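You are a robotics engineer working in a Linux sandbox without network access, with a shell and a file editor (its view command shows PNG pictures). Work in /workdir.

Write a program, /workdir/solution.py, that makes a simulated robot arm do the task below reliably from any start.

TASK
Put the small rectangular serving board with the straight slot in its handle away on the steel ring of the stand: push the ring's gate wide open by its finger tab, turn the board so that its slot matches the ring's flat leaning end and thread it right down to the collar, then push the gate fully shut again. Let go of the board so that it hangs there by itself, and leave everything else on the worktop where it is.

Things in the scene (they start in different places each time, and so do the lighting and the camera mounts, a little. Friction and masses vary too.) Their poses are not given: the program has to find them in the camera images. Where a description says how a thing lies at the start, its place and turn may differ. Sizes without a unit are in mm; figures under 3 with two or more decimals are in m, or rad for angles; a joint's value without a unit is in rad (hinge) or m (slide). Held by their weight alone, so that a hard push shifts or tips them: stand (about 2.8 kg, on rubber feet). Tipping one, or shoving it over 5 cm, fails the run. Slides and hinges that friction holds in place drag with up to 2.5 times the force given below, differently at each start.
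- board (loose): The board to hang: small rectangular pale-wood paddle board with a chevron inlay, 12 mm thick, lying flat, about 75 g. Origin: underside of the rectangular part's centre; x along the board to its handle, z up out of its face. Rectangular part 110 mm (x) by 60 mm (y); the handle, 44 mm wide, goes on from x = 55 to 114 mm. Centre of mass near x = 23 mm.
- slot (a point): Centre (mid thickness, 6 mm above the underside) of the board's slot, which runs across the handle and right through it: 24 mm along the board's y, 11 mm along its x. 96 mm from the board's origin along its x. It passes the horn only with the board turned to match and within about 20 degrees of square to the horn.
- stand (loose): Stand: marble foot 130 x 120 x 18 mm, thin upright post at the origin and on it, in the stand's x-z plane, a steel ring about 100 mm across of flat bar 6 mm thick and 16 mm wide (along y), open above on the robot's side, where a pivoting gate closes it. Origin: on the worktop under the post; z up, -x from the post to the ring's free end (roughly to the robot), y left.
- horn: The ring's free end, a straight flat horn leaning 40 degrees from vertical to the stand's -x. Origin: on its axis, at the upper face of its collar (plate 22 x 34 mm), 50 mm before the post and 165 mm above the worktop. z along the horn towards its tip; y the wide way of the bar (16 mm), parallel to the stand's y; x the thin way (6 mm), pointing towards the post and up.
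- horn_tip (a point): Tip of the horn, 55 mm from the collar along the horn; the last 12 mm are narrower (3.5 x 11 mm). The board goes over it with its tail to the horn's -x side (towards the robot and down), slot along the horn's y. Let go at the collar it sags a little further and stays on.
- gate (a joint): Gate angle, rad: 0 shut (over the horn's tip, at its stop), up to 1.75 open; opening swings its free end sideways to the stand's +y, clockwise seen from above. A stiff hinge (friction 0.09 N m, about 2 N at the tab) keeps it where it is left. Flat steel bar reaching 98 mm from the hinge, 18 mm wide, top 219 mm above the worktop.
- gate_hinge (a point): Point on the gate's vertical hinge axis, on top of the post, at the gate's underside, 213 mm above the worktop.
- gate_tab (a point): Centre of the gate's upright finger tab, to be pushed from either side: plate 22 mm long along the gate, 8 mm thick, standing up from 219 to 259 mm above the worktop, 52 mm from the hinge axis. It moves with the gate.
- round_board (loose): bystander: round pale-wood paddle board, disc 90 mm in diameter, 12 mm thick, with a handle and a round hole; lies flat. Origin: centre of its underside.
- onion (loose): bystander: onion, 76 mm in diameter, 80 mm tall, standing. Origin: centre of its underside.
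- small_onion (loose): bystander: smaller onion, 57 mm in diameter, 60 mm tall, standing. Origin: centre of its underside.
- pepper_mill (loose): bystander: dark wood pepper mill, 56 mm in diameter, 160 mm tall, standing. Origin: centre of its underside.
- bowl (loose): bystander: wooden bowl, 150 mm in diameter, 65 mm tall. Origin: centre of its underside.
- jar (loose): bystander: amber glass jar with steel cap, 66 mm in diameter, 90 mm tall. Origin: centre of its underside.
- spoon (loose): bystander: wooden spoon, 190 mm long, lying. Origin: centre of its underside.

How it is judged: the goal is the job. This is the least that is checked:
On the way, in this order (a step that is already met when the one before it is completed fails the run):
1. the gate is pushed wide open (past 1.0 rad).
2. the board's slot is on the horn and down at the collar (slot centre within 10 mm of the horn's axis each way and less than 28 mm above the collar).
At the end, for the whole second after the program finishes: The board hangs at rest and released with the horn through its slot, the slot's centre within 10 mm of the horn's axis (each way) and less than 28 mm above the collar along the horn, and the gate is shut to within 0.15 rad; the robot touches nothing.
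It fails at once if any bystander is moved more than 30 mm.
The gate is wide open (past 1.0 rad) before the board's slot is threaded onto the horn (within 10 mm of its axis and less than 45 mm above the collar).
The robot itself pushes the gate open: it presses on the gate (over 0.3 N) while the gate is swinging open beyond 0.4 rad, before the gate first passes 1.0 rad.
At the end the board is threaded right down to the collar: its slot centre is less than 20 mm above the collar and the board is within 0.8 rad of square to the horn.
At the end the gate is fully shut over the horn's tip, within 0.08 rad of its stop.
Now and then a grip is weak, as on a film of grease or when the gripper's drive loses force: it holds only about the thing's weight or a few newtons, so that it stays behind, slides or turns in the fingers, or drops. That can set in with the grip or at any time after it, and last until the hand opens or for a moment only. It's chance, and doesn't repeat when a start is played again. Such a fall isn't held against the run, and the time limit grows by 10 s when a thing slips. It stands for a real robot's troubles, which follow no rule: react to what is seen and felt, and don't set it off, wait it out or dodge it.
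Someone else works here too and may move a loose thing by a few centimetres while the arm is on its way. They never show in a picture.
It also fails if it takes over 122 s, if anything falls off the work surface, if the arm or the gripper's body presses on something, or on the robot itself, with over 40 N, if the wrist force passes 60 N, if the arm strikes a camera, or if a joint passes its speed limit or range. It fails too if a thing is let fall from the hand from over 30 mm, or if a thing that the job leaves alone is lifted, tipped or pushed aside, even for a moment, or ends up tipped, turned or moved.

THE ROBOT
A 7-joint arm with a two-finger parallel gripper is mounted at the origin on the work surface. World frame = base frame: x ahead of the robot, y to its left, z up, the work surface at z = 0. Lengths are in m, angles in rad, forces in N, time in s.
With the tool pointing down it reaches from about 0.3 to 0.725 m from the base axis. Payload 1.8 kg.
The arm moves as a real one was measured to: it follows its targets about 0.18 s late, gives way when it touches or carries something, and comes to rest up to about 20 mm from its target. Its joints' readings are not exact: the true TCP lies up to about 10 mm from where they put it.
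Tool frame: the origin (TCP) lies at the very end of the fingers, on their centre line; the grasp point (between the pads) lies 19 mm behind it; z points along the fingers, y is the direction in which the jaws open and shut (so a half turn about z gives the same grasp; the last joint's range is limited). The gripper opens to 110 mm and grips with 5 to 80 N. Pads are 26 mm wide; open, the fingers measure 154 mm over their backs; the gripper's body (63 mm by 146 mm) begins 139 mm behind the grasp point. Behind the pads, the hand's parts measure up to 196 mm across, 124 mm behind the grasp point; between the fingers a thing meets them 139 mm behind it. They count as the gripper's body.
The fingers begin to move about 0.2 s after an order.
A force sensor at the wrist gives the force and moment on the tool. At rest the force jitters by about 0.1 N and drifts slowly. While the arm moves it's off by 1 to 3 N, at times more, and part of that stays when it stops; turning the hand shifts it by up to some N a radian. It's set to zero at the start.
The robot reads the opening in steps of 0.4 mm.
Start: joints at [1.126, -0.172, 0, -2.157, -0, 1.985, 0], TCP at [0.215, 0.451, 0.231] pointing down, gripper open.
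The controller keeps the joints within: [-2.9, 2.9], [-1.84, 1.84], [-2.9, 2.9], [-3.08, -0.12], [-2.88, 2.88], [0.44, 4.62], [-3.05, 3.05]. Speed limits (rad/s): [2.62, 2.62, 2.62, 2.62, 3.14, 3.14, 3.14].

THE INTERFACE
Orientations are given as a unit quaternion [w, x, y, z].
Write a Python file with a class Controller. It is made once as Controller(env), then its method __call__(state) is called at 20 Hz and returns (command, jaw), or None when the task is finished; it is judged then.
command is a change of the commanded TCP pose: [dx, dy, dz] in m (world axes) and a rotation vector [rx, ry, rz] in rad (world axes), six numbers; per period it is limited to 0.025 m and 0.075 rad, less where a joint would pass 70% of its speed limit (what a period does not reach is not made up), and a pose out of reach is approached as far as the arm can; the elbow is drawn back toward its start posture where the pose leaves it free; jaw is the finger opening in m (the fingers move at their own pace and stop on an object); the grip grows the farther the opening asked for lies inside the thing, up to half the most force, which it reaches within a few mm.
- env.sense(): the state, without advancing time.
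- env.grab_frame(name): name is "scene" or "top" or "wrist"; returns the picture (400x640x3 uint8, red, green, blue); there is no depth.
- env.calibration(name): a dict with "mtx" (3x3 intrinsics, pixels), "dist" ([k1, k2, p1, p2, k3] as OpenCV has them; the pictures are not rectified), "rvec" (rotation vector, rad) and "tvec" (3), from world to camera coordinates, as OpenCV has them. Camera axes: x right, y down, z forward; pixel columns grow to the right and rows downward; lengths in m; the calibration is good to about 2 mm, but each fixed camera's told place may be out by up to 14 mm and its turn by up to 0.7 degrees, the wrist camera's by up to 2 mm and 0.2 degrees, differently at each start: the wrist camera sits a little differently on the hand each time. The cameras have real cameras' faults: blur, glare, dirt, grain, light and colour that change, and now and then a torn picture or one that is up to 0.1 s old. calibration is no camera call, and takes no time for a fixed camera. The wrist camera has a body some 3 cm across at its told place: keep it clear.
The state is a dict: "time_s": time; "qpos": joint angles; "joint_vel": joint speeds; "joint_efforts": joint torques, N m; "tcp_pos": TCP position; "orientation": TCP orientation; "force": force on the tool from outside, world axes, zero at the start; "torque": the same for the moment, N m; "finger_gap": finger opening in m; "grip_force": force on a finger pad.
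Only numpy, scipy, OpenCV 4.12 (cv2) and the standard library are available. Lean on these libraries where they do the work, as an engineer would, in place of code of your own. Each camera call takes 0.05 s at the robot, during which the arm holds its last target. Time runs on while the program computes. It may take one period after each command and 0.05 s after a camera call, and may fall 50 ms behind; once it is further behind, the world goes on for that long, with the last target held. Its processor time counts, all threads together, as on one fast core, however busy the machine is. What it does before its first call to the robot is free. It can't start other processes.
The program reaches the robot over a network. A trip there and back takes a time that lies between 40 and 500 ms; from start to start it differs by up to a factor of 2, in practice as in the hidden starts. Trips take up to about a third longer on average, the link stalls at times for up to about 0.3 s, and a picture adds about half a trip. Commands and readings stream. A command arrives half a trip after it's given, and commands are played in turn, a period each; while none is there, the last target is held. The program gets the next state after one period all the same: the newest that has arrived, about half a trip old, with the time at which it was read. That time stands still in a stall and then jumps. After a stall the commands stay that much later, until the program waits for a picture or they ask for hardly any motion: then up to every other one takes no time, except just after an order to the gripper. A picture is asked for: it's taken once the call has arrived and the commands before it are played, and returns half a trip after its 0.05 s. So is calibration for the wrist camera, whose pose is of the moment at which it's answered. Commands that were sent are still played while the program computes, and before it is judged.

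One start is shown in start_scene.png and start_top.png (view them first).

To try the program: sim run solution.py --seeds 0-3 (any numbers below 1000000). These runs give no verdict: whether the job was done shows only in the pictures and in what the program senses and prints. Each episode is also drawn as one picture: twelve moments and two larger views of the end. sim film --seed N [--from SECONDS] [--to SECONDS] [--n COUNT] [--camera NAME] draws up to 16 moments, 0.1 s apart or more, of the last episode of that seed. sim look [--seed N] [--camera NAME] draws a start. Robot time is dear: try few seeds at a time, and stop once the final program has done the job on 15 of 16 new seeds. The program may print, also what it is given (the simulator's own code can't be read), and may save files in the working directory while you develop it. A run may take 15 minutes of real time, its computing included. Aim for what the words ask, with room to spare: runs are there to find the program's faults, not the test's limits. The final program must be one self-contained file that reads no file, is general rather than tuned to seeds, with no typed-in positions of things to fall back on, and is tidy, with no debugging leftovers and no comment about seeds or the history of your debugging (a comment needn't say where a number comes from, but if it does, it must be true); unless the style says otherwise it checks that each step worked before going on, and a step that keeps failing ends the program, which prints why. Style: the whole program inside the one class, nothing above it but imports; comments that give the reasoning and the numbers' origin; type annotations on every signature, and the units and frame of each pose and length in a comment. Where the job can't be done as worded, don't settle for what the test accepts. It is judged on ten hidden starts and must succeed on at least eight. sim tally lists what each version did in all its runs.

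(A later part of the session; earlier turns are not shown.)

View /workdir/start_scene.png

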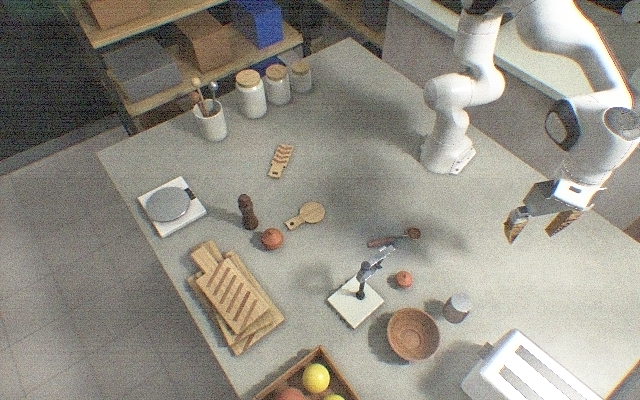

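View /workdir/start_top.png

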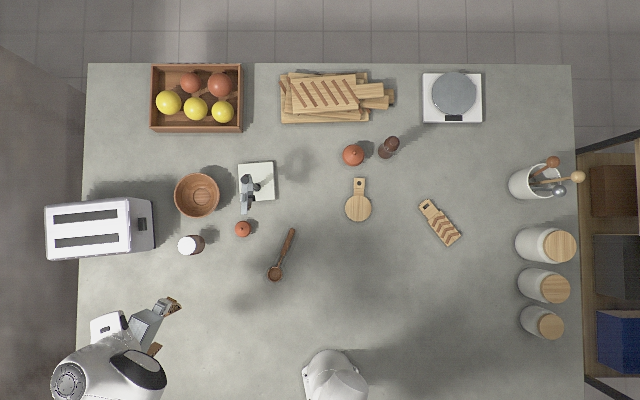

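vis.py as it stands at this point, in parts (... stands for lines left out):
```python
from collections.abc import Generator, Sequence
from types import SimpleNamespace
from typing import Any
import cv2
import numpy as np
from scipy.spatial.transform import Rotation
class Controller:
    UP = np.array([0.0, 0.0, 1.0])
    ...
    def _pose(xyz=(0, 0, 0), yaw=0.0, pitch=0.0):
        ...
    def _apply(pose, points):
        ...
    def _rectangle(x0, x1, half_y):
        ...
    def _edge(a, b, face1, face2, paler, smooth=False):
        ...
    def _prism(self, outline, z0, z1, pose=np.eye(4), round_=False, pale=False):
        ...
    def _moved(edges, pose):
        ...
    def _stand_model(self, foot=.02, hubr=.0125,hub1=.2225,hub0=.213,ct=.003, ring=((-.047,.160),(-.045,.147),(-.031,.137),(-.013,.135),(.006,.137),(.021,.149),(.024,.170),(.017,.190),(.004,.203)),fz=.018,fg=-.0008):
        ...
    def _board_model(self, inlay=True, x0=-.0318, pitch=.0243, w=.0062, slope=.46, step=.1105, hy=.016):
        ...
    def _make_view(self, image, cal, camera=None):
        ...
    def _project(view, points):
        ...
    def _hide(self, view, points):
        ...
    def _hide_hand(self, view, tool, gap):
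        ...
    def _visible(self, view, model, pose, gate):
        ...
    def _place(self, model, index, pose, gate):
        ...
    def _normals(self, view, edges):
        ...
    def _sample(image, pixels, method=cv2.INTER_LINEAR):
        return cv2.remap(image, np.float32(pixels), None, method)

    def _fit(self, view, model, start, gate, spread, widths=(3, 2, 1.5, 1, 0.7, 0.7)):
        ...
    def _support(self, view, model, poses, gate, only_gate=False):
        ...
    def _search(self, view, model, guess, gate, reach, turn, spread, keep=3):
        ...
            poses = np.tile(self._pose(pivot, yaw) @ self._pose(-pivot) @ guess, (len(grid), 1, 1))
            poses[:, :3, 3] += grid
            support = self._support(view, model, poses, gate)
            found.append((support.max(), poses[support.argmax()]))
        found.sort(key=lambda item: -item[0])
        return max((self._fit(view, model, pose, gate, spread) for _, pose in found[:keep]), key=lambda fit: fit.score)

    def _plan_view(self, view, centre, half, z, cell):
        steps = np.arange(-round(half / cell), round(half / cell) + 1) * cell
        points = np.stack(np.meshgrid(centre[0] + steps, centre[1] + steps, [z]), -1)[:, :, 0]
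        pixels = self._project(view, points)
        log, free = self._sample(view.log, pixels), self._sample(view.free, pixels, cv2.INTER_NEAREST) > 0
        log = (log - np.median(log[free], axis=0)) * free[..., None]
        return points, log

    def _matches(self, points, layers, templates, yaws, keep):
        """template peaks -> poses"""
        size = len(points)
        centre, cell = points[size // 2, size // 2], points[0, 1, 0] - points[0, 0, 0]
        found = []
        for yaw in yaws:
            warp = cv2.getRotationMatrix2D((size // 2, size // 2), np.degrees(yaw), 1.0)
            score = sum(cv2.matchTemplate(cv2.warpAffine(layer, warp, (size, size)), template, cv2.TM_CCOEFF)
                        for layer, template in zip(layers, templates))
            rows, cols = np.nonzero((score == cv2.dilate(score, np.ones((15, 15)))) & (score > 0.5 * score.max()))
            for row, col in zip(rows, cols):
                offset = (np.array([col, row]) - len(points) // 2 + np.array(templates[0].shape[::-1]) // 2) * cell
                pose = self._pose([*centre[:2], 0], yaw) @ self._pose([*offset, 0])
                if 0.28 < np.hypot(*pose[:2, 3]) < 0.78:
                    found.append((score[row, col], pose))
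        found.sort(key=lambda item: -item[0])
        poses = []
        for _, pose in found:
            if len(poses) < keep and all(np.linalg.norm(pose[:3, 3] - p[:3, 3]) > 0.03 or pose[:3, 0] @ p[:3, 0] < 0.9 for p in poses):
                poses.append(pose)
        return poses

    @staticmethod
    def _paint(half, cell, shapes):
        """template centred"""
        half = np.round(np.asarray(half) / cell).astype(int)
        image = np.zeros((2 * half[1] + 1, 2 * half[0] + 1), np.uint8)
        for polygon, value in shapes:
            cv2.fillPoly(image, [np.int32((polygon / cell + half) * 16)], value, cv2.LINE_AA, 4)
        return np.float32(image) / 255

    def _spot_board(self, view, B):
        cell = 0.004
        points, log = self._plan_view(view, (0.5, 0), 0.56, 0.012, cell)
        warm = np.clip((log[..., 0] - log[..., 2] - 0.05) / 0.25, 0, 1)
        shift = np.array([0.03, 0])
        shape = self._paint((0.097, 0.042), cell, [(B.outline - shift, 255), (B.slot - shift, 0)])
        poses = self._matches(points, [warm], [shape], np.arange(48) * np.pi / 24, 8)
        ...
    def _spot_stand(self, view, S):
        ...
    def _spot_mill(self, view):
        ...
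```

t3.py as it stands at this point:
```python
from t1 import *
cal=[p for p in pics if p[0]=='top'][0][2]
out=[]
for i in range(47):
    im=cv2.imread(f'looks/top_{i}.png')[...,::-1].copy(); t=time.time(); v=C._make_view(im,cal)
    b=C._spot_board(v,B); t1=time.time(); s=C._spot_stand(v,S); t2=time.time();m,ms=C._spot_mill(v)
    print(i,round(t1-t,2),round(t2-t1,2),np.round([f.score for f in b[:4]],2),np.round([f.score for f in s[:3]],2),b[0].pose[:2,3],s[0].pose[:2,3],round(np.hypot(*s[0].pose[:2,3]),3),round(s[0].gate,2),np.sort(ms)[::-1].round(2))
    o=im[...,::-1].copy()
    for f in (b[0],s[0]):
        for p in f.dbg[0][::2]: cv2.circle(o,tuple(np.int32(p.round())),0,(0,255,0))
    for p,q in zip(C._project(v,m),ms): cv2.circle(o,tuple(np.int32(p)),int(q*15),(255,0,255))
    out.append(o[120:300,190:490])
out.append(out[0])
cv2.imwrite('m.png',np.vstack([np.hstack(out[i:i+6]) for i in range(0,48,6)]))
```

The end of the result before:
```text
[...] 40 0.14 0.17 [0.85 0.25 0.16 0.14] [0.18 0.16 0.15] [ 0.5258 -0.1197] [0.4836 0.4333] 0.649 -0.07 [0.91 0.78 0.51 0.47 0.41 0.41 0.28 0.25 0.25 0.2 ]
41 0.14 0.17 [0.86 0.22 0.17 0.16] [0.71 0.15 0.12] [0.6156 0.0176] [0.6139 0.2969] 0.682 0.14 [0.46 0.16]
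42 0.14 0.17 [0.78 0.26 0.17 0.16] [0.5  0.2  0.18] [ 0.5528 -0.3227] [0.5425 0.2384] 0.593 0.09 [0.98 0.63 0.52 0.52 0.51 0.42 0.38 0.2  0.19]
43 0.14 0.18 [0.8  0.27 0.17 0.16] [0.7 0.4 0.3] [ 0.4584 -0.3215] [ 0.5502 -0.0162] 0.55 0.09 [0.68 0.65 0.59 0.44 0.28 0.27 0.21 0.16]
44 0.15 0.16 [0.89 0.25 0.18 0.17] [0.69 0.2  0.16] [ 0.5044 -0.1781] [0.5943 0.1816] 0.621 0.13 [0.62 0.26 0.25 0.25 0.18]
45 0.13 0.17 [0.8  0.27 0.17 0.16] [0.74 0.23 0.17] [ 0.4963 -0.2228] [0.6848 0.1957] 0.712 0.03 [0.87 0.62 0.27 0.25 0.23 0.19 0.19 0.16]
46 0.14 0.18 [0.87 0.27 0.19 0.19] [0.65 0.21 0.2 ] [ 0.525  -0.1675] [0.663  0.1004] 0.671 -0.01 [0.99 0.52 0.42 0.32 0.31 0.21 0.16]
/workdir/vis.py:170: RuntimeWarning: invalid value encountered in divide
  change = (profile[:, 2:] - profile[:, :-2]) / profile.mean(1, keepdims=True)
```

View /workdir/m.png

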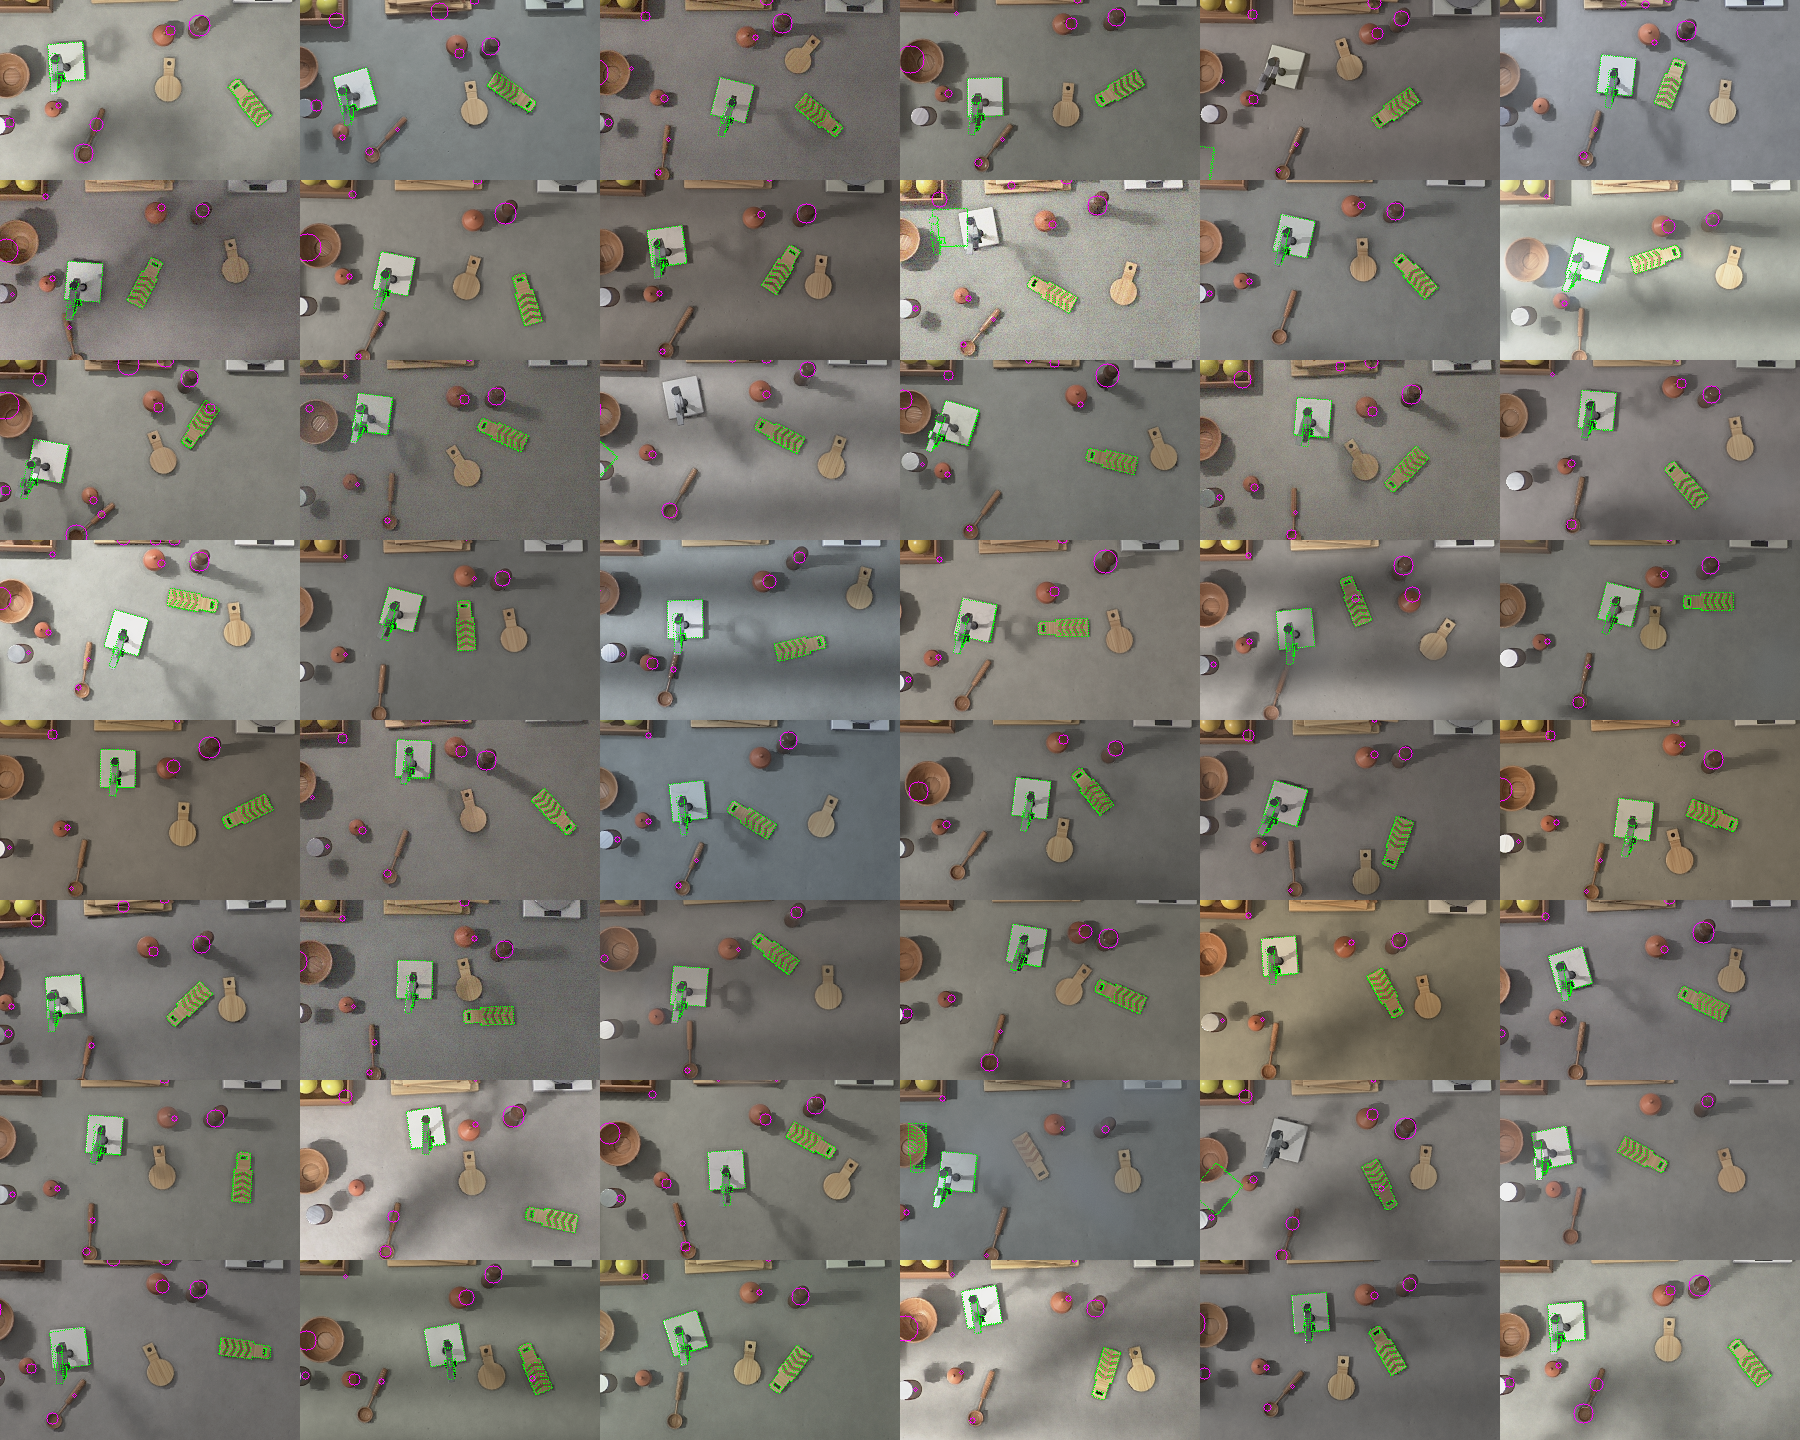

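```bash
cd /workdir; python3 - <<'E'
s=open('vis.py').read()
s=s[:s.index("    def _plan_view")]
s=s.replace("return cv2.remap(image, np.float32(pixels), None, method)","return cv2.remap(image, np.float32(pixels), None, method, borderMode=cv2.BORDER_REPLICATE)")
s+='''
    def _plan_view(self, view, centre, half, z, cell):
        steps = np.arange(-round(half / cell), round(half / cell) + 1) * cell
        points = np.stack(np.meshgrid(centre[0] + steps, centre[1] + steps, [z]), -1)[:, :, 0]
        pixels = self._project(view, points)
        log, free = self._sample(view.log, pixels), self._sample(view.free, pixels, cv2.INTER_NEAREST) > 0
        return points, log - np.median(log[free], axis=0), free

    def _spot(self, view, model, yaws, centre=(0.45, 0), half=0.52):
        cell = 0.0035
        face = model.edges[model.edges[:, 12:15].any(1) & (model.edges[:, 8] > 0.9)]
        points, log, free = self._plan_view(view, centre, half, face[0, 2], cell)
        level = log @ np.float32(model.tint)
        gradient = np.dstack([cv2.Sobel(level, -1, a, 1 - a, scale=0.125) for a in (1, 0)])
        gradient *= free[..., None] / (np.linalg.norm(gradient, axis=2, keepdims=True) + view.weak)
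        best, best_yaw = np.zeros(free.shape), np.zeros(free.shape)
        for yaw in yaws:
            edges = self._moved(face, self._pose(yaw=yaw))
            normal = np.cross(edges[:, 3:6], self.UP)
            normal *= np.sign(np.sum(normal * edges[:, 12:15], 1))[:, None]
            kernel = np.zeros((71, 71, 2), np.float32)
            cols, rows = (np.round(edges[:, :2] / cell).astype(int) + 35).T
            np.add.at(kernel, (rows, cols), normal[:, :2])
            score = sum(cv2.filter2D(gradient[..., k], -1, kernel[..., k], borderType=cv2.BORDER_CONSTANT) for k in (0, 1))
            best_yaw[score > best], best = yaw, np.maximum(best, score)
        best *= (np.hypot(points[..., 0], points[..., 1]) < 0.8)*(best == cv2.dilate(best, np.ones((7, 7))))
        peaks = zip(*np.unravel_index(np.argsort(-best, None)[:5], best.shape))
        fits = [self._search(view, model, self._pose(points[peak] * [1, 1, 0], best_yaw[peak]), 0.05, 0.003, 0.06,
                             (0.01, 0.003, 0.003, 0.1, 0.1), 2) for peak in peaks]
        print(np.sort(best,None)[::-1][:3].round(),np.round([f.score for f in fits],2),end=' ')
        return max(fits, key=lambda f: f.score)

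    def _spot_mill(self, view):
        points, log, _ = self._plan_view(view, (0.5, 0), 0.5, 0.08, 0.004)
        log = cv2.GaussianBlur(log, (0, 0), 1)
        red=log[...,0]-cv2.blur(log[...,0],(51,51))
        dark = np.clip(-red / 0.5, 0, 1) * np.clip((log[..., 0] - log[..., 1]) / 0.15, 0, 1)
        dark = (cv2.GaussianBlur(dark, (0, 0), 4) -cv2.GaussianBlur(dark, (0, 0), 12))* (np.hypot(points[..., 0], points[..., 1]) < 0.85)*(points[...,0]>.25)
        pk=(dark == cv2.dilate(dark, np.ones((21, 21)))) & (dark > 0.6*dark.max())
        return points[pk],dark[pk]
'''
open('vis.py','w').write(s)
s=open('t3.py').read()
s=s.replace("C._spot_board(v,B)","[C._spot(v,B,np.arange(72)*np.pi/36)]").replace("C._spot_stand(v,S)","[C._spot(v,S,np.arange(-10,11)*.07)]").replace("np.round([f.score for f in b[:4]],2),np.round([f.score for f in s[:3]],2),b[0].pose[:2,3],s[0].pose[:2,3],round(np.hypot(*s[0].pose[:2,3]),3),round(s[0].gate,2),","")
s=s.replace("    o=im","    allp.append((b[0].pose,s[0].pose,m))\n    o=im").replace("out=[]","out=[];allp=[]")+"pickle.dump(allp,open('d/allp.pkl','wb'))\n"
open('t3.py','w').write(s)
E
python3 t3.py
```

View /workdir/m.png

```text
[232. 162. 151.] [0.75 0.51 0.49 0.32 0.31] [118.  63.  62.] [0.61 0.36 0.21 0.42 0.12] 0 0.72 0.32 [0.34 0.33 0.32 0.29 0.27]
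[240. 161. 154.] [0.79 0.53 0.52 0.34 0.33] [122.  70.  68.] [0.75 0.25 0.21 0.42 0.27] 1 0.7 0.32 [0.43 0.41]
[231. 167. 142.] [0.74 0.53 0.48 0.35 0.33] [137.  70.  68.] [0.66 0.27 0.4  0.22 0.25] 2 0.64 0.31 [0.32 0.29 0.25 0.2 ]
[246. 180. 152.] [0.88 0.59 0.56 0.38 0.34] [145.  83.  78.] [0.65 0.26 0.35 0.4  0.25] 3 0.66 0.29 [0.54]
[246. 164. 151.] [0.83 0.54 0.53 0.32 0.25] [108.  64.  63.] [0.73 0.19 0.38 0.28 0.22] 4 0.65 0.31 [0.42]
[246. 177. 158.] [0.89 0.59 0.56 0.38 0.37] [137.  70.  69.] [0.66 0.3  0.23 0.3  0.29] 5 0.64 0.32 [0.44 0.34]
[201. 142. 125.] [0.74 0.48 0.44 0.3  0.27] [137.  63.  63.] [0.7  0.32 0.3  0.14 0.22] 6 0.67 0.31 [0.36]
[253. 171. 163.] [0.86 0.57 0.56 0.37 0.35] [141.  73.  70.] [0.8  0.28 0.37 0.15 0.46] 7 0.67 0.31 [0.49 0.38]
[252. 169. 160.] [0.89 0.58 0.57 0.37 0.35] [128.  72.  69.] [0.6  0.4  0.28 0.33 0.33] 8 0.63 0.3 [0.34 0.32 0.32]
[227. 154. 150.] [0.77 0.51 0.52 0.34 0.35] [133.  81.  77.] [0.71 0.32 0.21 0.27 0.27] 9 0.63 0.29 [0.42 0.29 0.27]
[244. 170. 163.] [0.8  0.56 0.53 0.35 0.33] [133.  64.  61.] [0.64 0.21 0.19 0.21 0.26] 10 0.64 0.3 [0.32 0.28]
[219. 159. 151.] [0.77 0.5  0.5  0.3  0.32] [132.  82.  80.] [0.78 0.34 0.41 0.3  0.24] 11 0.62 0.3 [0.23 0.21 0.19]
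[214. 149. 141.] [0.74 0.47 0.49 0.32 0.27] [125.  68.  65.] [0.61 0.25 0.3  0.38 0.21] 12 0.65 0.28 [0.48 0.39 0.36]
[232. 160. 150.] [0.75 0.49 0.49 0.31 0.32] [123.  67.  64.] [0.64 0.39 0.19 0.44 0.63] 13 0.65 0.31 [0.29 0.2  0.19]
[236. 159. 140.] [0.81 0.55 0.52 0.36 0.32] [136.  90.  79.] [0.65 0.43 0.16 0.23 0.21] 14 0.63 0.31 [0.35 0.35 0.28]
[221. 160. 138.] [0.74 0.48 0.47 0.3  0.3 ] [116.  69.  67.] [0.74 0.38 0.25 0.23 0.27] 15 0.65 0.31 [0.53]
[221. 150. 143.] [0.77 0.47 0.47 0.32 0.28] [133.  78.  74.] [0.68 0.21 0.44 0.19 0.3 ] 16 0.66 0.32 [0.45 0.35]
[250. 180. 153.] [0.89 0.58 0.57 0.38 0.36] [127.  69.  67.] [0.65 0.19 0.22 0.19 0.18] 17 0.65 0.33 [0.34 0.24 0.23 0.22]
[210. 158. 132.] [0.7  0.47 0.45 0.3  0.26] [142.  72.  69.] [0.73 0.32 0.3  0.27 0.17] 18 0.69 0.3 [0.39 0.38 0.37]
[233. 166. 151.] [0.81 0.53 0.5  0.34 0.31] [135.  68.  62.] [0.7  0.21 0.23 0.19 0.37] 19 0.68 0.32 [0.23 0.16 0.16]
[222. 166. 146.] [0.77 0.53 0.5  0.35 0.33] [141.  86.  77.] [0.59 0.41 0.21 0.31 0.37] 20 0.68 0.31 [0.52]
[226. 142. 141.] [0.75 0.47 0.48 0.3  0.28] [136.  73.  72.] [0.64 0.17 0.16 0.14 0.21] 21 0.65 0.33 [0.47]
[245. 164. 149.] [0.85 0.55 0.55 0.35 0.35] [122.  69.  66.] [0.66 0.19 0.41 0.22 0.24] 22 0.65 0.31 [0.26 0.19 0.17 0.16]
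[235. 149. 140.] [0.73 0.49 0.47 0.31 0.31] [134.  76.  66.] [0.66 0.2  0.18 0.1  0.32] 23 0.69 0.34 [0.46 0.3 ]
[242. 181. 151.] [0.82 0.55 0.52 0.34 0.32] [141.  85.  84.] [0.77 0.36 0.26 0.23 0.26] 24 0.67 0.31 [0.44 0.37]
[252. 159. 155.] [0.75 0.52 0.5  0.32 0.35] [135.  97.  73.] [0.68 0.45 0.35 0.21 0.26] 25 0.71 0.35 [0.45 0.36 0.31]
[238. 161. 150.] [0.8  0.57 0.53 0.38 0.32] [138.  67.  65.] [0.64 0.3  0.39 0.2  0.24] 26 0.69 0.32 [0.35 0.32]
[223. 159. 146.] [0.76 0.51 0.48 0.3  0.33] [138.  71.  68.] [0.73 0.18 0.29 0.25 0.22] 27 0.75 0.31 [0.3  0.22 0.21 0.2 ]
[237. 165. 152.] [0.83 0.55 0.54 0.35 0.34] [139.  70.  66.] [0.78 0.43 0.4  0.37 0.36] 28 0.71 0.35 [0.24 0.17 0.16 0.16 0.16 0.14]
[239. 157. 148.] [0.83 0.55 0.52 0.35 0.32] [143.  63.  63.] [0.73 0.2  0.15 0.39 0.19] 29 0.71 0.32 [0.32 0.31]
[225. 156. 154.] [0.82 0.5  0.51 0.3  0.32] [126.  65.  62.] [0.79 0.22 0.36 0.23 0.16] 30 0.67 0.34 [0.42 0.37 0.27]
[245. 163. 157.] [0.81 0.54 0.56 0.34 0.36] [132.  67.  63.] [0.65 0.39 0.29 0.28 0.35] 31 0.72 0.31 [0.3  0.27 0.26]
[233. 156. 151.] [0.78 0.52 0.52 0.33 0.33] [141.  72.  64.] [0.63 0.32 0.32 0.22 0.11] 32 0.68 0.3 [0.21 0.16]
[238. 157. 148.] [0.8  0.52 0.53 0.28 0.32] [126.  69.  60.] [0.67 0.29 0.26 0.42 0.13] 33 0.69 0.31 [0.46 0.28]
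[234. 158. 150.] [0.79 0.53 0.5  0.34 0.32] [140.  80.  70.] [0.71 0.26 0.17 0.2  0.41] 34 0.67 0.32 [0.29 0.26]
[195. 132. 115.] [0.64 0.4  0.4  0.24 0.34] [138.  76.  70.] [0.71 0.17 0.41 0.28 0.25] 35 0.68 0.31 [0.42]
[235. 160. 148.] [0.77 0.49 0.49 0.33 0.34] [129.  69.  63.] [0.58 0.34 0.27 0.13 0.23] 36 0.68 0.32 [0.3  0.23 0.22 0.2 ]
[244. 163. 153.] [0.84 0.55 0.53 0.33 0.33] [137.  84.  71.] [0.78 0.37 0.22 0.3  0.31] 37 0.67 0.32 [0.36 0.27 0.27 0.25]
[240. 165. 149.] [0.75 0.52 0.48 0.33 0.34] [140.  71.  66.] [0.69 0.27 0.24 0.16 0.16] 38 0.69 0.33 [0.41 0.37 0.29]
[204. 135. 118.] [0.67 0.41 0.4  0.25 0.24] [132.  72.  71.] [0.67 0.21 0.41 0.18 0.28] 39 0.69 0.33 [0.36]
[243. 162. 145.] [0.85 0.56 0.54 0.34 0.32] [113.  65.  64.] [0.75 0.15 0.11 0.23 0.12] 40 0.72 0.34 [0.37 0.34 0.26 0.23]
[242. 164. 157.] [0.86 0.56 0.56 0.35 0.34] [113.  68.  63.] [0.71 0.41 0.32 0.23 0.21] 41 0.68 0.32 [0.19 0.15]
[239. 173. 149.] [0.78 0.52 0.52 0.34 0.35] [133.  70.  69.] [0.57 0.14 0.3  0.27 0.37] 42 0.69 0.34 [0.44 0.39 0.34]
[241. 168. 157.] [0.8  0.53 0.52 0.35 0.32] [138.  77.  74.] [0.7  0.43 0.29 0.4  0.09] 43 0.71 0.3 [0.35 0.29 0.28 0.23]
[251. 176. 159.] [0.89 0.58 0.57 0.35 0.36] [129.  66.  65.] [0.69 0.36 0.13 0.21 0.22] 44 0.67 0.32 [0.29 0.21]
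[241. 168. 163.] [0.8  0.53 0.53 0.34 0.34] [137.  82.  74.] [0.74 0.19 0.35 0.28 0.24] 45 0.74 0.33 [0.27 0.22 0.19 0.18]
[246. 179. 154.] [0.87 0.59 0.57 0.37 0.36] [127.  76.  73.] [0.65 0.34 0.32 0.2  0.2 ] 46 0.74 0.48 [0.3  0.23 0.21 0.21]
```

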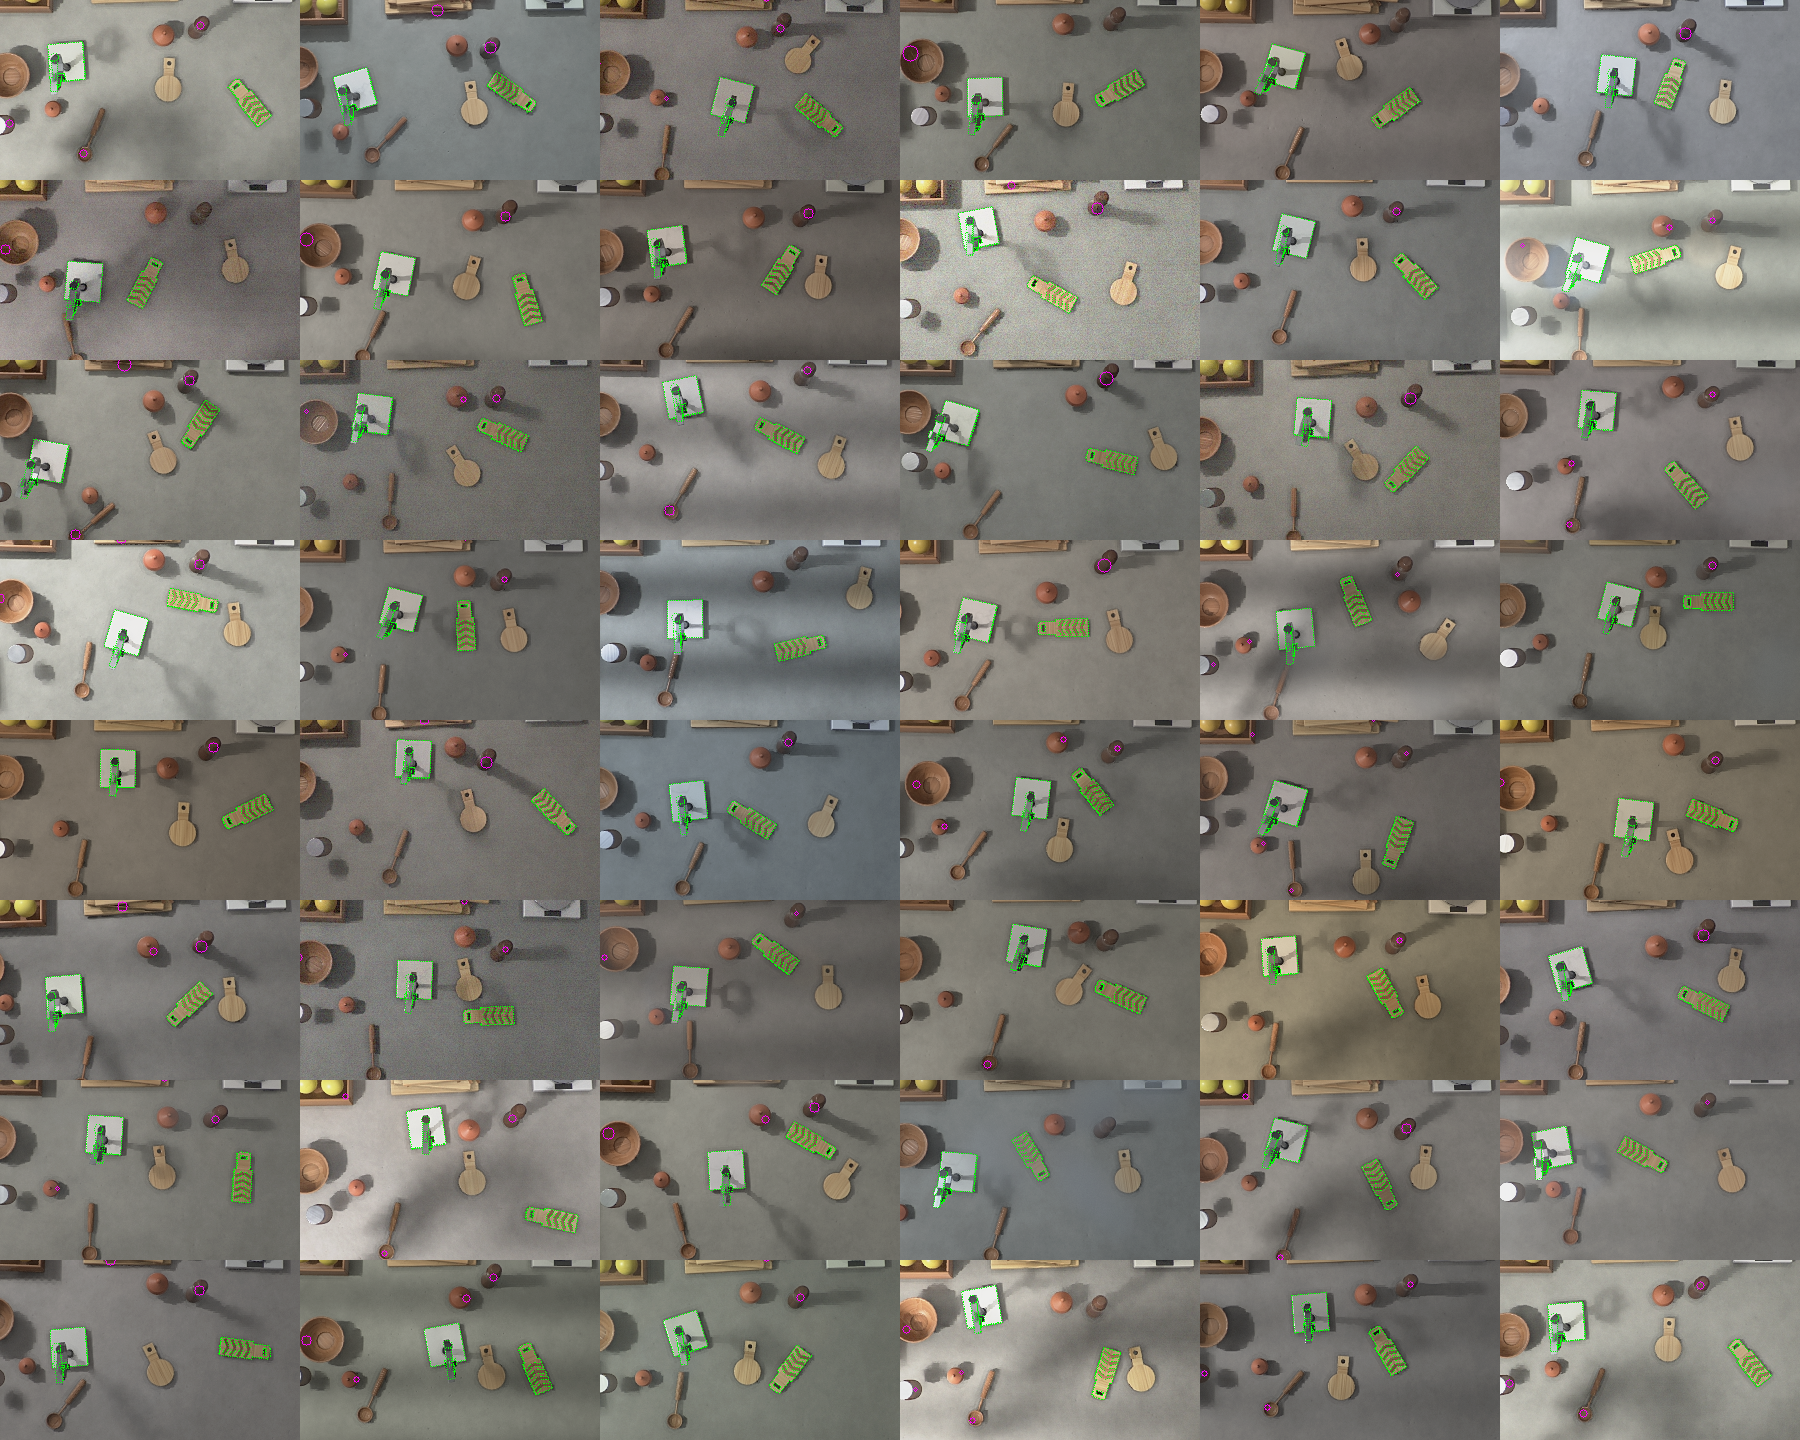

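```bash
cd /workdir; cat > solution.py <<'E'
from collections import deque
from collections.abc import Generator, Sequence
from itertools import product
from operator import attrgetter, itemgetter
from types import SimpleNamespace
from typing import Any

import cv2
import numpy as np
from scipy.spatial.transform import Rotation


class Controller:
    """Opens the stand's gate, hangs the slotted board on the horn and shuts the gate.

    The top camera gives a rough layout. Everything exact is measured by fitting edge models
    to wrist pictures taken close to where the hand will act, so that the errors of the joint
    readings and of the camera mount largely cancel.

    Units are m, rad, N and s throughout. A pose is a 4x4 matrix that maps a thing's own frame
    (as the task defines it) into the world frame, unless a comment names another frame.
    "World" is the frame of the joint readings. The job is a generator of one command a period.
    """

    Steps = Generator[np.ndarray, None, Any]
    Numbers = Sequence[float] | np.ndarray

    class Setback(Exception):
        """A step with the board went wrong in a way that a fresh grasp can mend."""

    PERIOD = 0.05  # s
    UP = np.array([0.0, 0.0, 1.0])
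    SLOT = np.array([0.096, 0.0, 0.006])  # m, slot centre in the board frame
    BOARD_GAP = 0.078  # m, jaws round the 60 mm board: 9 mm spare a side, little room taken
    GRIP_GAP = 0.048  # m, far enough inside the board for the full grip
    TAB_GAP = 0.050  # m, jaws astride the 8 mm tab, wide enough to see the gate between them
    GATE_WIDE = 1.45  # rad, well past 1.0 and short of the stop at 1.75
    # Share of the model's visible edges that a picture must confirm.
    STAND_SEEN, BOARD_SEEN = 0.42, 0.55

    def __init__(self, env: Any) -> None:
        cv2.setNumThreads(1)
        # Horn pose in the stand frame: collar 50 mm before the post, 165 mm up, leaning 40 degrees.
        self.horn = self._pose([-0.050, 0.0, 0.165], pitch=-np.radians(40))
        self.stand_model = self._make_stand()
        # A board that has been dropped may lie with its inlay down.
        self.board_models = [self._make_board(True), self._make_board(False)]

        self.env = env
        self.state = env.sense()
        self.home = self._tool()  # tool pose at the start, out of the top camera's view of the things
        self.wrist = env.calibration("wrist")
        self.mount = np.linalg.inv(self.home) @ self._camera_pose(self.wrist)  # camera pose, tool frame
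        # That call took one network trip. A command shows in the readings a trip plus 0.18 s later.
        trip = np.clip(env.sense()["time_s"] - self.state["time_s"], 0.04, 0.5)  # s
        self.lag = round((trip + 0.2) / self.PERIOD)  # periods
        self.trail = deque([self.home] * 24, maxlen=24)  # the latest wanted tool poses, newest last
        self.forces = deque([np.zeros(3)], maxlen=6)  # N, world axes
        self.jaw = self.TAB_GAP  # m

        self.stand = np.eye(4)  # stand pose
        self.gate = 0.0  # rad
        self.board = np.eye(4)  # board pose, as last seen
        self.held = None  # board pose in the tool frame while it is gripped
        self.tall = np.zeros((0, 3))  # m, world points on the pepper mill
        self.clutter = np.zeros((0, 3))  # m, world points on the other things on the worktop
        self.job = self._job()

    def __call__(self, state: dict) -> tuple[np.ndarray, float] | None:
        self.state = state
        self.forces.append(np.asarray(state["force"]))
        try:
            return next(self.job), self.jaw
        except StopIteration:
            print("Done: the board hangs at the collar and the gate is shut.")
        except RuntimeError as reason:
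            print(f"Stopped: {reason}.")
        return None

    # ------------------------------------------------------------------ the job

    def _job(self) -> Steps:
        self._survey()
        yield from self._swing_gate(self.GATE_WIDE, 0.15)
        yield from self._hang_board()
        yield from self._swing_gate(0.0, 0.025)
        if not self._hangs(self._wrist_view()):
            raise RuntimeError("the board is not seen at the collar after the gate was shut")

    def _survey(self) -> None:
        """Finds the stand, the board and the things in the way with the top camera."""
        for _ in range(4):
            view = self._top_view()
            # The stand faces the robot roughly; the board may lie any way round.
            stand = self._spot(view, self.stand_model, np.arange(-10, 11) * 0.07)
            board = self._spot_board(view)
            if stand.score > self.STAND_SEEN and board is not None:
                self.stand, self.gate, self.board = stand.pose, max(stand.gate, 0.0), board
                self.tall = self._spot_mill(view)
                self.clutter = self._spot_clutter(view, (0.45, 0.0), 0.5)
                return
        raise RuntimeError("the top camera does not show both the stand and the board")

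    def _swing_gate(self, angle: float, tolerance: float) -> Steps:
        """Puts the fingers astride the tab and pushes the gate to the angle, until it is seen there."""
        self.jaw = self.TAB_GAP
        # TCP heights in m above the worktop. The tab spans 219 to 259 mm; a low push tilts the stand least.
        above, astride = 0.285, 0.232
        for _ in range(4):
            yield from self._travel(self._at_tab(self.gate, above))
            yield from self._settle(0.004)
            self._see_stand(0.06)
            if np.linalg.norm(self._difference(self._at_tab(self.gate, above), self._tool())[:3]) < 0.03:
                break
        yield from self._move(self._at_tab(self.gate, above - 0.012))
        yield from self._settle(0.003)
        if (yield from self._feel(-self.UP, above - 0.012 - astride, 0.04, 5.0)):
            raise RuntimeError("the fingers met something on the way down beside the tab")

        extra = 0.0  # rad, what earlier pushes fell short by
        for _ in range(5):
            side = np.sign(angle - self.gate)
            touch = -side * (self.TAB_GAP / 2 - 0.004)  # m, hand offset that lays one pad on the tab
            start, end = self.gate, angle + extra + 0.015 * side
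            rest = np.mean(self.forces, axis=0)
            yield from self._move(self._at_tab(start, astride, touch), 0.05)
            count = round((0.6 + 2.2 * abs(end - start)) / self.PERIOD)
            # The hinge drags with up to 5 N at the tab, and not much more would tilt the stand.
            for share in np.r_[self._ease(count), np.ones(self.lag + 6)]:
                if np.linalg.norm(self.state["force"] - rest) > 7.5:
                    break
                yield self._step(self._at_tab(start + share * (end - start), astride, touch))
            yield from self._move(self.trail[-1] @ self._pose([0.0, -touch * 0.6, 0.0]), 0.05)
            yield from self._settle(0.005)
            self._see_stand(0.012)
            if side * (angle - self.gate) < tolerance:
                yield from self._move(self._shifted(self.trail[-1], (above - astride) * self.UP))
                yield from self._settle(0.01)
                return
            extra += np.clip(angle - self.gate, -0.05, 0.05)
        raise RuntimeError(f"the gate stays at {self.gate:.2f} rad and does not go to {angle:.2f} rad")

    def _at_tab(self, angle: float, height: float, offset: float = 0.0) -> np.ndarray:
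        """Tool pose over the tab of a gate at the angle, camera towards the hinge.

        height: m, stand z. offset: m across the gate, positive the way it opens.
        The pads sit 60 mm from the hinge, on the tab's outer half, for leverage.
        """
        return self.stand @ self._pose(yaw=-angle) @ self._pose([-0.060, offset, height], np.pi, np.pi)

    def _hang_board(self) -> Steps:
        for _ in range(7):
            try:
                if (yield from self._pick_up()):
                    yield from self._thread()
                    yield from self._let_go()
                    if self._hangs(self._wrist_view()):
                        return
                    raise self.Setback("the board is not seen hanging at the collar")
                yield from self._put_down()
            except self.Setback as reason:
                print(f"Setback at {self.state['time_s']:.0f} s: {reason}.")
                if (yield from self._recover()):
                    return
        raise RuntimeError("the board could not be hung in seven grasps")

    def _pick_up(self) -> Steps:
        """Grasps the board and lifts it. Returns whether this grasp serves for threading."""
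        self.jaw = self.BOARD_GAP
        if self._on_horn(self.board):
            # A board that jammed high on the horn is taken again where it hangs, hand upright.
            grasp = self._grasp(np.arcsin(self.board[2, 0]) - 0.15, 0.025)
            tool = self.board @ self._pose([0.0, 0.0, -0.006]) @ grasp
            yield from self._move(tool @ self._pose([0.0, 0.0, -0.04]))
            yield from self._move(tool, 0.05)
            yield from self._settle(0.002)
            yield from self._grip()
            return True

        # TCP heights in m above the grasp: one that clears the pepper mill, and one for a close look.
        high, low = 0.19, 0.04
        height = high
        grasp, serves = self._choose_grasp()
        for _ in range(6):
            yield from self._travel(self._shifted(self.board @ grasp, height * self.UP))
            yield from self._settle(0.003 if height == low else 0.01)
            before = self.board
            view = self._see_lying_board()
            shift = self.board[:3, 3] - before[:3, 3]  # m, world
            if height == low and np.linalg.norm(shift) < 0.015:
                break
            if height == high:
                self._update_obstacles(view, shift)
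            grasp, serves = self._choose_grasp()
            height = low
        else:
            raise self.Setback("the board does not stay in one place")

        # The board is only 12 mm thick, so the depth of the grasp is set by touching the worktop.
        tool = self.board @ grasp
        yield from self._move(self._shifted(tool, 0.02 * self.UP))
        yield from self._settle(0.0015)
        yield from self._feel(-self.UP, 0.028, 0.018, 2.0)
        if self._tool()[2, 3] > tool[2, 3] + 0.007:
            raise self.Setback("a finger landed on something")
        yield from self._grip()
        yield from self._move(self._shifted(self.trail[-1], 0.035 * self.UP), 0.08)
        yield from self._settle(0.01)
        self._see_held_board()
        return serves

    def _grip(self) -> Steps:
        self.jaw = self.GRIP_GAP
        gaps = []  # m
        while len(gaps) < 50 and (len(gaps) < self.lag + 8 or np.ptp(gaps[-4:]) > 0.0005):
            gaps.append(self.state["finger_gap"])
            yield np.zeros(6)
        self.held = np.linalg.inv(self._tool()) @ self.board
        if not self._gripping():
            raise self.Setback("the jaws did not close on the board")

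    def _gripping(self) -> bool:
        """Whether the fingers are stopped at about the board's 60 mm width."""
        return self.held is not None and 0.053 < self.state["finger_gap"] < 0.068

    def _put_down(self) -> Steps:
        """Lays the board on the nearest free place from which it can be grasped for threading."""
        here = self._tool() @ self.held
        radius, bearing = np.hypot(*here[:2, 3]), np.arctan2(here[1, 3], here[0, 3])
        places = [self._pose([r * np.cos(bearing + b), r * np.sin(bearing + b), 0.0], self._yaw(here) + turn)
                  for r, b, turn in product((radius, 0.56, 0.50, 0.44), (0.0, -0.15, 0.15, -0.3, 0.3, -0.5, -0.7),
                                            np.arange(-5, 6) * 0.45)]
        costs = [np.linalg.norm(self._difference(place, here) * np.repeat([1.0, 0.08], 3)) for place in places]
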